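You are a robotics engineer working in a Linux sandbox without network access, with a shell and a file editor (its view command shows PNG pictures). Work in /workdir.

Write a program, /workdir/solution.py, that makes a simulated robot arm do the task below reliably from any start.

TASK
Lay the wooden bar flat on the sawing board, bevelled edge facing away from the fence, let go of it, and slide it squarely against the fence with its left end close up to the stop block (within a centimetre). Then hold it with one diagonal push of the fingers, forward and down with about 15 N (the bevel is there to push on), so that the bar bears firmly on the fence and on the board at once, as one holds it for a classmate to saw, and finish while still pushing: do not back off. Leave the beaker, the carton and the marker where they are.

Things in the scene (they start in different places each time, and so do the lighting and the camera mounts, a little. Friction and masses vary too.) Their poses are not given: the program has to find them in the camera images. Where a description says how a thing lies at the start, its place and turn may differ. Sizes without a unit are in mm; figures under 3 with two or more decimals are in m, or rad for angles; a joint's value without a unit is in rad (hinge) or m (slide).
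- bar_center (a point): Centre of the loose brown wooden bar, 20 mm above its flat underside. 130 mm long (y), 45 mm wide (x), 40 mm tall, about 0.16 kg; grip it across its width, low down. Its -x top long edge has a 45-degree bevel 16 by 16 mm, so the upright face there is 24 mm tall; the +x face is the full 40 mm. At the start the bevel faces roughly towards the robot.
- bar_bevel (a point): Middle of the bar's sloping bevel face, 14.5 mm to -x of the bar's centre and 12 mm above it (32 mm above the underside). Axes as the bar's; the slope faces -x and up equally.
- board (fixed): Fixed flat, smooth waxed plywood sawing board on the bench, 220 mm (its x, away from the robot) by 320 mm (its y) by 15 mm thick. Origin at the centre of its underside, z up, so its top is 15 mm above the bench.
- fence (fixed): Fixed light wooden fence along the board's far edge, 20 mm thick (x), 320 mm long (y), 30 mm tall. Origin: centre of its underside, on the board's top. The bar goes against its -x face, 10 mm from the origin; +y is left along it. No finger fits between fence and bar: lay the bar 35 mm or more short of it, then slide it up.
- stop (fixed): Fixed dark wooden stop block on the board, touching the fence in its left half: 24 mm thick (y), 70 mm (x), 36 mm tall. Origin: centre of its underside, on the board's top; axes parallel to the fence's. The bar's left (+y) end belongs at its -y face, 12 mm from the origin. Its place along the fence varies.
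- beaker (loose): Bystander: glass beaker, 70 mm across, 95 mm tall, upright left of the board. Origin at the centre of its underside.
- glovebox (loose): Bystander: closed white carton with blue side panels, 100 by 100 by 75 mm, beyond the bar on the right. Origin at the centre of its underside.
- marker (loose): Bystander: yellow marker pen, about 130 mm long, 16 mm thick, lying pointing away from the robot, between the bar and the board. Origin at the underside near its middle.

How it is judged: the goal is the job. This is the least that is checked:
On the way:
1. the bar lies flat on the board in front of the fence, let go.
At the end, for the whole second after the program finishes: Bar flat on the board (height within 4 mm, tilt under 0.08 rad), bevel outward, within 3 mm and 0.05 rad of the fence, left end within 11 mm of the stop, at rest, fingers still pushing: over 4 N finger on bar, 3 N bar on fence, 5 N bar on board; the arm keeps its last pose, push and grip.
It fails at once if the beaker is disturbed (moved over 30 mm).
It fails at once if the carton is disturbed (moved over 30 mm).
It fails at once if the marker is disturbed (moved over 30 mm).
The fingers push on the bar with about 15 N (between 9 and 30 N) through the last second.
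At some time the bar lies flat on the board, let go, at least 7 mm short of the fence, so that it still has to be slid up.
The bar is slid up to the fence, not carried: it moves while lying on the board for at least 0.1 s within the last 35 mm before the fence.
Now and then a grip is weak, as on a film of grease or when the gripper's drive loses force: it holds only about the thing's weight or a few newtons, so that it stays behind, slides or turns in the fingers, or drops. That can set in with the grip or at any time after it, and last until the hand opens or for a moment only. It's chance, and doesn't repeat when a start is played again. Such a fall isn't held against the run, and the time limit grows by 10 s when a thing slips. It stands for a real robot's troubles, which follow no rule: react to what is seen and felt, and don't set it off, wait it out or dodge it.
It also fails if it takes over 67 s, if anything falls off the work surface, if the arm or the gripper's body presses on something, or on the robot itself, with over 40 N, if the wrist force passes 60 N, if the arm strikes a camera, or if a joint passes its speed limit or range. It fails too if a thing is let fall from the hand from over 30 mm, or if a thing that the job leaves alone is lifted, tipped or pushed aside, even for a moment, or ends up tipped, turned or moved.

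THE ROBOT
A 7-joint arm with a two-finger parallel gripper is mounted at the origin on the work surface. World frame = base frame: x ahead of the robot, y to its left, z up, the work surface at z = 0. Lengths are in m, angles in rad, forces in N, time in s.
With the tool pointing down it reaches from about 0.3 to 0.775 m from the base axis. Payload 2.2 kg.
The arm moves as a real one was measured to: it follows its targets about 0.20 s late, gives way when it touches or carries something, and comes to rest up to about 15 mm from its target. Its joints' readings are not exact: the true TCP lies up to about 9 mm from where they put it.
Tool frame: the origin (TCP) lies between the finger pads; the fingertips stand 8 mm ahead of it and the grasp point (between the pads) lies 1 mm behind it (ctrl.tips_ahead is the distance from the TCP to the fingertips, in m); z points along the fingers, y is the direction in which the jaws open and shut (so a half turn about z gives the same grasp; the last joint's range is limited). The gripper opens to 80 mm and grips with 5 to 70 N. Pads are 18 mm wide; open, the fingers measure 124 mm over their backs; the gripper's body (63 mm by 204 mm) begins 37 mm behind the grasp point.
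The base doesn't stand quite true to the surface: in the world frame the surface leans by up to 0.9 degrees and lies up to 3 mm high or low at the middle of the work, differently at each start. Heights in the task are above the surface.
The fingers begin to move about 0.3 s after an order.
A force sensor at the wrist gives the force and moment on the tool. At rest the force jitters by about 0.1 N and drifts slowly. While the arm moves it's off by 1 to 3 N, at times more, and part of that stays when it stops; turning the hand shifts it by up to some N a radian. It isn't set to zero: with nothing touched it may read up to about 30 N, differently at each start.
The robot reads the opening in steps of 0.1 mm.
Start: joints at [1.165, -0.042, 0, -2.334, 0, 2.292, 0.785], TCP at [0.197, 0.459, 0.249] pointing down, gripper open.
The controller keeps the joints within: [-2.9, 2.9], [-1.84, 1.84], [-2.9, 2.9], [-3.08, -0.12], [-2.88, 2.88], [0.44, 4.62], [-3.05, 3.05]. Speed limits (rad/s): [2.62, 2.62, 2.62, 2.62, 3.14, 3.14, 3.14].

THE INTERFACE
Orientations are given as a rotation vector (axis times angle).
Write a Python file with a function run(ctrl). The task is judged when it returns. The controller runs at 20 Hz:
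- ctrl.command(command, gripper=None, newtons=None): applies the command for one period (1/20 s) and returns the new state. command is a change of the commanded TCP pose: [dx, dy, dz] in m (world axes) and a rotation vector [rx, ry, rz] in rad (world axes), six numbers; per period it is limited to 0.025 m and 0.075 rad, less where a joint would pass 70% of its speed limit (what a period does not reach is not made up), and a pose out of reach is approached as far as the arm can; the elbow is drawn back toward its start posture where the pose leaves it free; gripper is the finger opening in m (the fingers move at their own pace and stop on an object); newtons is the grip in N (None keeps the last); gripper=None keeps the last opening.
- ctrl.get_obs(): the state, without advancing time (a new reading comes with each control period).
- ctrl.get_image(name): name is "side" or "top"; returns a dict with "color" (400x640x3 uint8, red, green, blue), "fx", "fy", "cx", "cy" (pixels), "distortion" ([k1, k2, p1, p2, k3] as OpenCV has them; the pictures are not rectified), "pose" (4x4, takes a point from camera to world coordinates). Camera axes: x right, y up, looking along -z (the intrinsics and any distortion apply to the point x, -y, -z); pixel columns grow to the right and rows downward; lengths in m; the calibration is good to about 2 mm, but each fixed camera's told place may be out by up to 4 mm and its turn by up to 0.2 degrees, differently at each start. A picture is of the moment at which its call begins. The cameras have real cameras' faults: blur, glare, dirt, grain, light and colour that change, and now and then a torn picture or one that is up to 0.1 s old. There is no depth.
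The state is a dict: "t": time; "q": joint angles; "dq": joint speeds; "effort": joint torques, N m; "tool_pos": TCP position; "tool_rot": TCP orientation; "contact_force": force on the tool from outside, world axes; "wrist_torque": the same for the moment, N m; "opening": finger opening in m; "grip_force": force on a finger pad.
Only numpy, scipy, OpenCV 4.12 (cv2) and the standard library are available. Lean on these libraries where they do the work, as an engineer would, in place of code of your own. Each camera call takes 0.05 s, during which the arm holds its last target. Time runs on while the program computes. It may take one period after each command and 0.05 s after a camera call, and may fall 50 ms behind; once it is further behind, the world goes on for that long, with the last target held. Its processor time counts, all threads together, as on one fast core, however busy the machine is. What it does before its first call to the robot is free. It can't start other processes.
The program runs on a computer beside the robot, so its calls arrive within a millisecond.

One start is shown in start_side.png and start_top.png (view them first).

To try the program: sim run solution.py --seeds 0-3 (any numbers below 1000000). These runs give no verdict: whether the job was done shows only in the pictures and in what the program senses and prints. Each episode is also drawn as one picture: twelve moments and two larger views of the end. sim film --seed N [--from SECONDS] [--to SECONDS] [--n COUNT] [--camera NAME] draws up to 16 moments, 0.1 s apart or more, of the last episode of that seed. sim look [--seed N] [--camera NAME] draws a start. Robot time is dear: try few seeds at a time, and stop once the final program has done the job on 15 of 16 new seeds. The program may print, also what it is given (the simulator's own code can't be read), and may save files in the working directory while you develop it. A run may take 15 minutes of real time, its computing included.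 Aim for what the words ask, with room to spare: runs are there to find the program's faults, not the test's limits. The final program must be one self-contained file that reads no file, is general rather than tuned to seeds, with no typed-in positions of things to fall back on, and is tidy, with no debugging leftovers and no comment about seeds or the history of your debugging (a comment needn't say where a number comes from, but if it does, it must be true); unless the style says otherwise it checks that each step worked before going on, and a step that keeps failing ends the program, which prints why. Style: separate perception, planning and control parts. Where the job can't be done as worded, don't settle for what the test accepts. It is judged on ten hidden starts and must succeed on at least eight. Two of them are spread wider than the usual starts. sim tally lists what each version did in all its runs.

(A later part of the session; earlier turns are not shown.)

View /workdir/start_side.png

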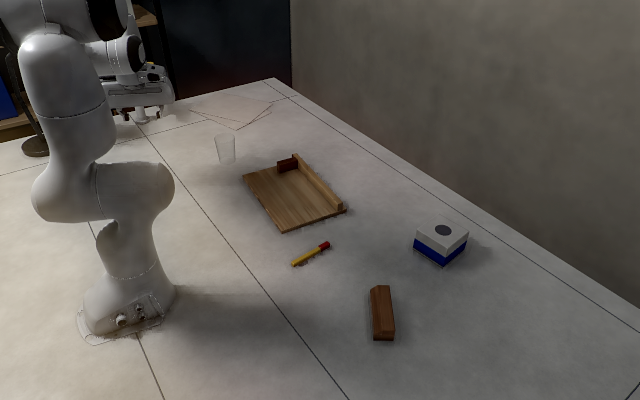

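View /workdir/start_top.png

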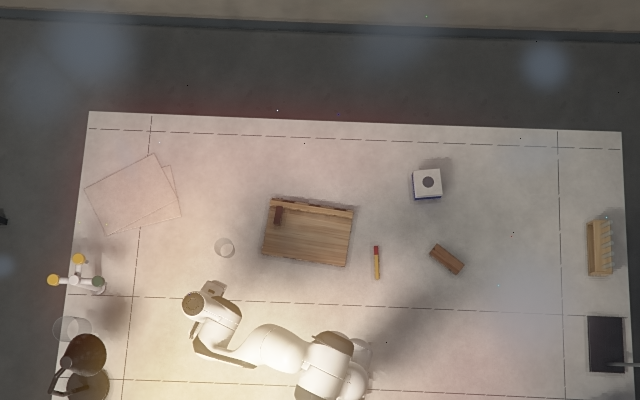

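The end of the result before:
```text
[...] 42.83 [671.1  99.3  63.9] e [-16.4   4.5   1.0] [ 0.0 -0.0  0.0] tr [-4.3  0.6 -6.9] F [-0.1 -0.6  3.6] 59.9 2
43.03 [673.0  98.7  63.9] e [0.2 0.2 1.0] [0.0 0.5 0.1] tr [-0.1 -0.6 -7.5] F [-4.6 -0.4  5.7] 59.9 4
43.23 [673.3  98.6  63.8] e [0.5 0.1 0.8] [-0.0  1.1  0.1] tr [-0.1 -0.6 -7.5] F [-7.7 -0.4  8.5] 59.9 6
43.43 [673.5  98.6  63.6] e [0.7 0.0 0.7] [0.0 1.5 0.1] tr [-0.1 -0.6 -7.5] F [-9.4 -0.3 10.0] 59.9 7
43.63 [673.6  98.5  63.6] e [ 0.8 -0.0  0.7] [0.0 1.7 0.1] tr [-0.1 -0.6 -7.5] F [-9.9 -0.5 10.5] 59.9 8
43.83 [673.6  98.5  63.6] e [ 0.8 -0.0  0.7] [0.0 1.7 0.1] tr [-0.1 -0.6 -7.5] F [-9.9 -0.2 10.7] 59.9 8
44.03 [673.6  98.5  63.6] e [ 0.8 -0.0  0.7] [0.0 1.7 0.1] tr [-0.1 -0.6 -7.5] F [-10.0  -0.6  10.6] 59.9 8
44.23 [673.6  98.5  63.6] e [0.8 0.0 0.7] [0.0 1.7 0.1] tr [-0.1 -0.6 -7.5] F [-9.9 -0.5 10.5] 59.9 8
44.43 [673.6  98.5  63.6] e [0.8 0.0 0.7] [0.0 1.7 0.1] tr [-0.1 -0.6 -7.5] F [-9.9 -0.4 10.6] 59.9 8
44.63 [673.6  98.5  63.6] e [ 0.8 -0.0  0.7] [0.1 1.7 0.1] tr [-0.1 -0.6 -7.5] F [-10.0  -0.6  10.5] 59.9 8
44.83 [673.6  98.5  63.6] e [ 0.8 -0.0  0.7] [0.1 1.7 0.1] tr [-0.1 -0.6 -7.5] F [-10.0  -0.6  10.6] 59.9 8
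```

```bash
cd /workdir; cat > ident.py <<'E'
import pickle,glob,sys
exec(open('p_head.py').read()+open('p_ctrl.py').read().split('class Arm')[0])
np.set_printoptions(precision=4,suppress=True,linewidth=200)
DH=[(0,.333,0),(0,0,-np.pi/2),(0,.316,np.pi/2),(.0825,0,np.pi/2),(-.0825,.384,-np.pi/2),(0,0,np.pi/2),(.088,0,np.pi/2)]
def kin(q):
    T=np.eye(4);F=[]
    for (a,d,al),t in zip(DH,q):
        T=T@pose(a,roll=al)@pose(z=d,yaw=t);F.append(T)
    T=T@pose(z=.107+.1034,yaw=-np.pi/4)
    return T,np.array([np.r_[np.cross(f[:3,2],T[:3,3]-f[:3,3]),f[:3,2]] for f in F]).T
for f in sorted(glob.glob('data/run_*'))[:2]:
    L,_=pickle.load(open(f,'rb'))
    print(kin(L[100]['q'])[0][:3,3]-L[100]['tool_pos'], L[100]['q'],L[400]['q'])
    q=np.array([l['q'] for l in L]); t=np.array([l['t'] for l in L]); dq=np.gradient(q,t,axis=0); ddq=np.gradient(dq,t,axis=0)
    A=[];B=[];E=[]
    for i in range(2,len(L)-2):
        l=L[i]; T,J=kin(l['q']); e=difference(L[i+1]['sent'],T)
        eq=np.zeros(7); idx=[0,1,3,4,5,6]; eq[idx]=np.linalg.solve(J[:,idx],e); E.append(np.r_[i,eq])
    E=np.array(E); ii=E[:,0].astype(int)
    gf=np.array([l['grip_force'] for l in L])[ii]
    for j in (0,1,3,4,5,6):
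        m=(np.abs(dq[ii,j])>.01)&((gf==0)|(gf>30))
        X=np.c_[dq[ii,j],np.sign(dq[ii,j]),np.ones(len(ii)),ddq[ii,j]][m]; y=E[m,1+j]
        c=np.linalg.lstsq(X,y,rcond=None)[0]; print(j+1,m.sum(),c,'res %.4f'%np.std(y-X@c))
    print('q3 range',q[:,2].min(),q[:,2].max(),q[:,4].min(),q[:,4].max())
for k in range(len(E)):
    if 14.5<t[ii[k]]<21 and k%2==0: print('%.2f'%t[ii[k]],(E[k,1:]*1e3).round(1),(dq[ii[k]]*1e3).round(0))
E
python3 ident.py
```

```text
[ 0.     -0.      0.0008] [-0.2407  0.567  -0.1487 -1.9424  0.1368  2.4988  0.1175] [ 0.1627  0.6888  0.021  -1.8287 -0.0221  2.5176 -0.3837]
1 422 [0.2107 0.0021 0.0005 0.0419] res 0.0169
2 537 [ 0.2479  0.0193 -0.0074  0.0282] res 0.0075
4 497 [ 0.2642  0.0186 -0.01    0.0341] res 0.0124
5 246 [ 0.1138  0.0251  0.0121 -0.0028] res 0.0099
6 399 [0.1934 0.0103 0.0076 0.0236] res 0.0110
7 383 [ 0.1983  0.0203 -0.0081  0.0124] res 0.0114
q3 range -0.3267284301834882 0.24561810493936048 -0.04022577185452609 0.24532389368787774
[0.     0.     0.0008] [-0.3283  0.6724 -0.181  -1.7399  0.159   2.3953  0.6946] [-0.1956  0.5667  0.0558 -2.048  -0.063   2.6118 -0.3833]
1 490 [0.2191 0.0011 0.0003 0.0456] res 0.0146
2 541 [ 0.2477  0.0196 -0.0074  0.0282] res 0.0079
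4 510 [ 0.2617  0.0198 -0.01    0.0338] res 0.0122
5 343 [ 0.2094  0.0139  0.0074 -0.0009] res 0.0104
6 382 [0.2101 0.0095 0.0074 0.0244] res 0.0115
7 386 [ 0.1982  0.0191 -0.0085  0.0126] res 0.0107
q3 range -0.3420935383217622 0.24478429663218537 -0.0925492025612134 0.26954645070717564
14.53 [ -90.3  174.7    0.   132.9   15.    22.6 -177.4] [-387.  642.  -93.  537.   -0.   -0. -804.]
14.63 [ -80.3  173.6    0.   127.3   20.6   38.4 -165.2] [-398.  661.  -47.  529.    0.   31. -751.]
14.73 [ -68.3  165.3    0.   119.1   26.8   48.  -149. ] [-391.  663.   -7.  497.   -0.  119. -675.]
14.83 [ -53.9  148.3    0.   108.4   33.5   48.3 -128.9] [-348.  638.    0.  452.    0.  168. -579.]
14.93 [ -36.3  121.7    0.    93.7   40.9   40.7 -105.1] [-285.  575.    0.  396.    0.  174. -461.]
15.03 [-15.2  83.8   0.   70.7  47.1  28.7 -76.3] [-218.  469.   20.  322.    0.  147. -317.]
15.13 [  2.2  41.8   0.   41.9  48.8  17.6 -50.7] [-137.  316.   48.  222.    0.   99. -152.]
15.23 [  7.8  13.5   0.   20.3  48.   12.7 -39.5] [-44. 144.  51. 112.  -0.  48. -26.]
15.33 [  5.3   0.5   0.    7.7  46.5  12.6 -35.5] [-0. 19. 52. 34.  0. 15.  0.]
15.43 [  0.8  -5.9   0.   -1.3  43.8  14.1 -30.9] [-0.  0. 42. 22.  7. 13. -0.]
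15.53 [ -1.9 -12.4   0.   -9.6  41.9  14.5 -27.2] [ 0. -0. 18.  4. 11. 21.  0.]
15.63 [ -2.9 -18.8   0.  -16.6  41.6  14.5 -24.6] [-3. -3.  5.  0. 10. 12. -0.]
15.73 [ -2.8 -24.4   0.  -23.5  41.4  15.5 -21.8] [-14. -14.   9.  -0.   8.   1.  -0.]
15.83 [ -2.3 -28.9   0.  -30.5  40.7  17.1 -18.5] [-20. -23.  13.   0.   7.   0.  -0.]
15.93 [ -1.6 -32.7   0.  -37.7  39.6  18.5 -14.6] [-21. -27.  14.  -1.   7.  -0.   0.]
16.03 [ -1.  -35.9   0.  -44.2  38.2  19.8 -10.4] [-18. -34.  12. -18.   7.  -0.   0.]
16.13 [ -0.4 -37.9   0.  -48.2  36.7  20.8  -5.9] [-14. -45.  10. -44.   6.   0.  -0.]
16.23 [ -0.  -38.8   0.  -50.   35.   21.8  -1.1] [-10. -52.   8. -60.   4.  -0.   3.]
16.33 [  0.3 -39.2   0.  -50.9  33.6  23.1   2.5] [ -6. -56.   7. -67.   0.   0.  24.]
16.43 [  0.4 -39.3   0.  -51.5  32.2  24.8   3.9] [ -2. -58.   5. -70.   0.   1.  35.]
16.53 [  0.4 -39.4   0.  -52.1  30.8  26.5   4.1] [ -0. -59.   4. -72.   0.  10.  37.]
16.63 [  0.5 -21.    0.  -49.8  31.   43.2   2.4] [ -1. -50.   5. -79.  -0.  35.  32.]
16.73 [  0.3  -4.    0.  -44.1  30.9  53.4   0.7] [  -4.   -7.   10. -100.    0.  108.   24.]
16.83 [ -0.   12.5   0.  -30.5  30.7  55.4  -0.8] [  -8.    6.   13. -135.   -0.  146.   15.]
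16.93 [ -0.4  30.2   0.  -10.6  30.2  52.7  -1.9] [-10.  52.  13. -96.  -0. 151.   8.]
17.03 [-0.6 44.1  0.   7.7 29.7 48.1 -2.6] [-11. 118.  11. -21.   0. 139.   4.]
17.13 [-0.6 52.8  0.  21.3 29.1 43.1 -2.9] [-11. 152.  10.   0.  -0. 150.   1.]
17.23 [-0.4 57.5  0.  34.5 28.5 34.9 -3. ] [-10. 164.   9.   7.  -0. 148.  -0.]
17.33 [-0.3 57.2  0.  44.1 27.5 26.1 -2.8] [ -8. 175.   8.  56.   0. 109.   0.]
17.43 [-0.4 52.6  0.  47.2 26.2 19.4 -2.3] [ -6. 171.   7. 101.  -0.  66.   1.]
17.53 [-0.5 46.5  0.  46.2 24.7 14.9 -1.7] [ -4. 150.   5. 118.   0.  32.   1.]
17.63 [-0.7 42.7  0.  44.4 23.2 13.2 -1.2] [ -4. 122.   4. 117.  -0.   9.   1.]
17.73 [-0.9 40.9  0.  42.2 21.7 13.4 -0.7] [ -3. 102.   4. 109.   0.   0.   1.]
17.83 [-1.1 38.8  0.  37.4 20.3 15.5 -0.2] [-4. 91.  3. 97. -0.  0.  0.]
17.93 [-1.3 39.2  0.  33.3 19.  19.  -0.8] [-1. 27.  3. 39. -0.  5. 11.]
18.03 [-1.5 41.8  0.  30.3 17.8 23.2 -1.3] [-1.  6.  1.  8.  0.  1.  7.]
18.13 [-2.1  5.7  0.  14.8 13.7  2.2  0.5] [-0. -2.  0.  3.  0.  0.  0.]
18.23 [-2.2 -1.5  0.   8.5 11.8 -0.5  0.9] [-2.  0.  0. 20. -0. -0. -0.]
18.33 [-2.1 -4.6  0.   1.7 10.3 -0.1  1. ] [-3.  0.  0. 18.  0.  0. -0.]
18.43 [ -1.9 -10.3   0.   -5.3   8.6  -1.    1.3] [-2.  0.  0.  2.  0.  0.  0.]
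18.53 [ -1.7 -16.    0.  -11.4   6.9  -2.    1.7] [-1. -0. -0. -0. -0. -0. -0.]
18.63 [ -1.6 -21.6   0.  -17.6   5.2  -3.1   2. ] [-0. -3.  0. -0.  0. -0.  0.]
18.73 [ -1.6 -26.7   0.  -23.8   3.4  -4.2   2.5] [ 0. -9.  1. -0. -0.  0.  0.]
18.83 [ -1.6 -30.9   0.  -30.1   1.6  -5.1   2.9] [ -0. -15.   1.  -0.   0.  -0.  -0.]
18.93 [ -1.7 -34.2   0.  -36.3  -0.3  -5.7   3.3] [  0. -22.   1. -11.  -0.   0.  -0.]
19.03 [ -1.8 -35.9   0.  -40.2  -2.1  -6.2   3.7] [ -0. -32.   1. -37.   0.   0.  -0.]
19.13 [ -1.9 -35.9   0.  -41.1  -3.9  -6.4   4.1] [ -0. -38.   0. -54.   0.   0.   0.]
19.23 [ -2.  -34.1   0.  -38.8  -5.7  -6.9   4.4] [ -0. -37.   0. -59.   0.  -0.   0.]
19.33 [ -2.1 -31.1   0.  -34.1  -7.5  -8.    4.8] [ -0. -31.   0. -51.  -0.  -0.  -0.]
19.43 [ -2.3 -27.7   0.  -28.6  -9.3  -9.6   5.2] [  0. -17.   0. -26.   0.   0.   0.]
19.53 [ -2.4 -24.9   0.  -24.3 -11.1 -11.4   5.6] [ 0. -4.  0. -7. -0. -0.  0.]
19.63 [ -2.5 -22.7   0.  -20.8 -12.9 -13.3   6. ] [-0.  0. -0. -0.  0. -0. -0.]
19.73 [ -2.7 -27.3   0.  -19.8 -14.9 -19.4   6.4] [ 0. -0. -0. -0.  0.  0.  0.]
19.83 [ -3.  -41.6   0.  -22.2 -17.3 -31.8   7.1] [ -0.  -5.   0.   0.  -0. -19.  -0.]
19.93 [ -3.4 -60.7   0.  -26.6 -19.6 -43.9   7.7] [ -0. -42.  -0.   0.  -6. -73.  -0.]
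20.03 [ -3.7 -77.2   0.  -31.9 -20.9 -52.1   8.2] [   0. -116.    0.   -0.  -10. -133.   -0.]
20.13 [ -3.9 -81.2   0.  -36.  -21.4 -50.3   8.3] [   0. -188.   -0.   -0.  -10. -186.    0.]
20.23 [ -4.  -70.5   0.  -37.5 -21.4 -38.2   8.2] [  -0. -213.    0.   -0.   -9. -195.    0.]
20.33 [ -4.2 -55.    0.  -39.1 -21.4 -23.    8.1] [  -0. -183.   -0.  -18.   -8. -140.   -0.]
20.43 [ -4.6 -43.5   0.  -40.8 -21.6 -11.8   8.1] [   0. -123.    0.  -50.   -9.  -59.    0.]
20.53 [ -5.  -33.6   0.  -38.2 -21.6  -5.3   8.3] [ -0. -63.  -0. -68. -10.  -4.  -0.]
20.63 [ -5.2 -27.    0.  -32.8 -21.5  -1.5   8.8] [ -2. -13.  -0. -58. -10.   0.   0.]
20.73 [ -5.3 -22.5   0.  -26.8 -21.2   2.7   9.2] [ -3.   0.   0. -48.  -9.  -0.   0.]
20.83 [ -5.2 -17.    0.  -19.3 -20.8   6.3   9.6] [ -4.   0.  -0. -30.  -7.   0.  -0.]
20.93 [ -1.7 -12.6   0.  -13.9 -20.4  10.   10.6] [ -3.   0.  -0. -10.  -6.   0.   0.]
```

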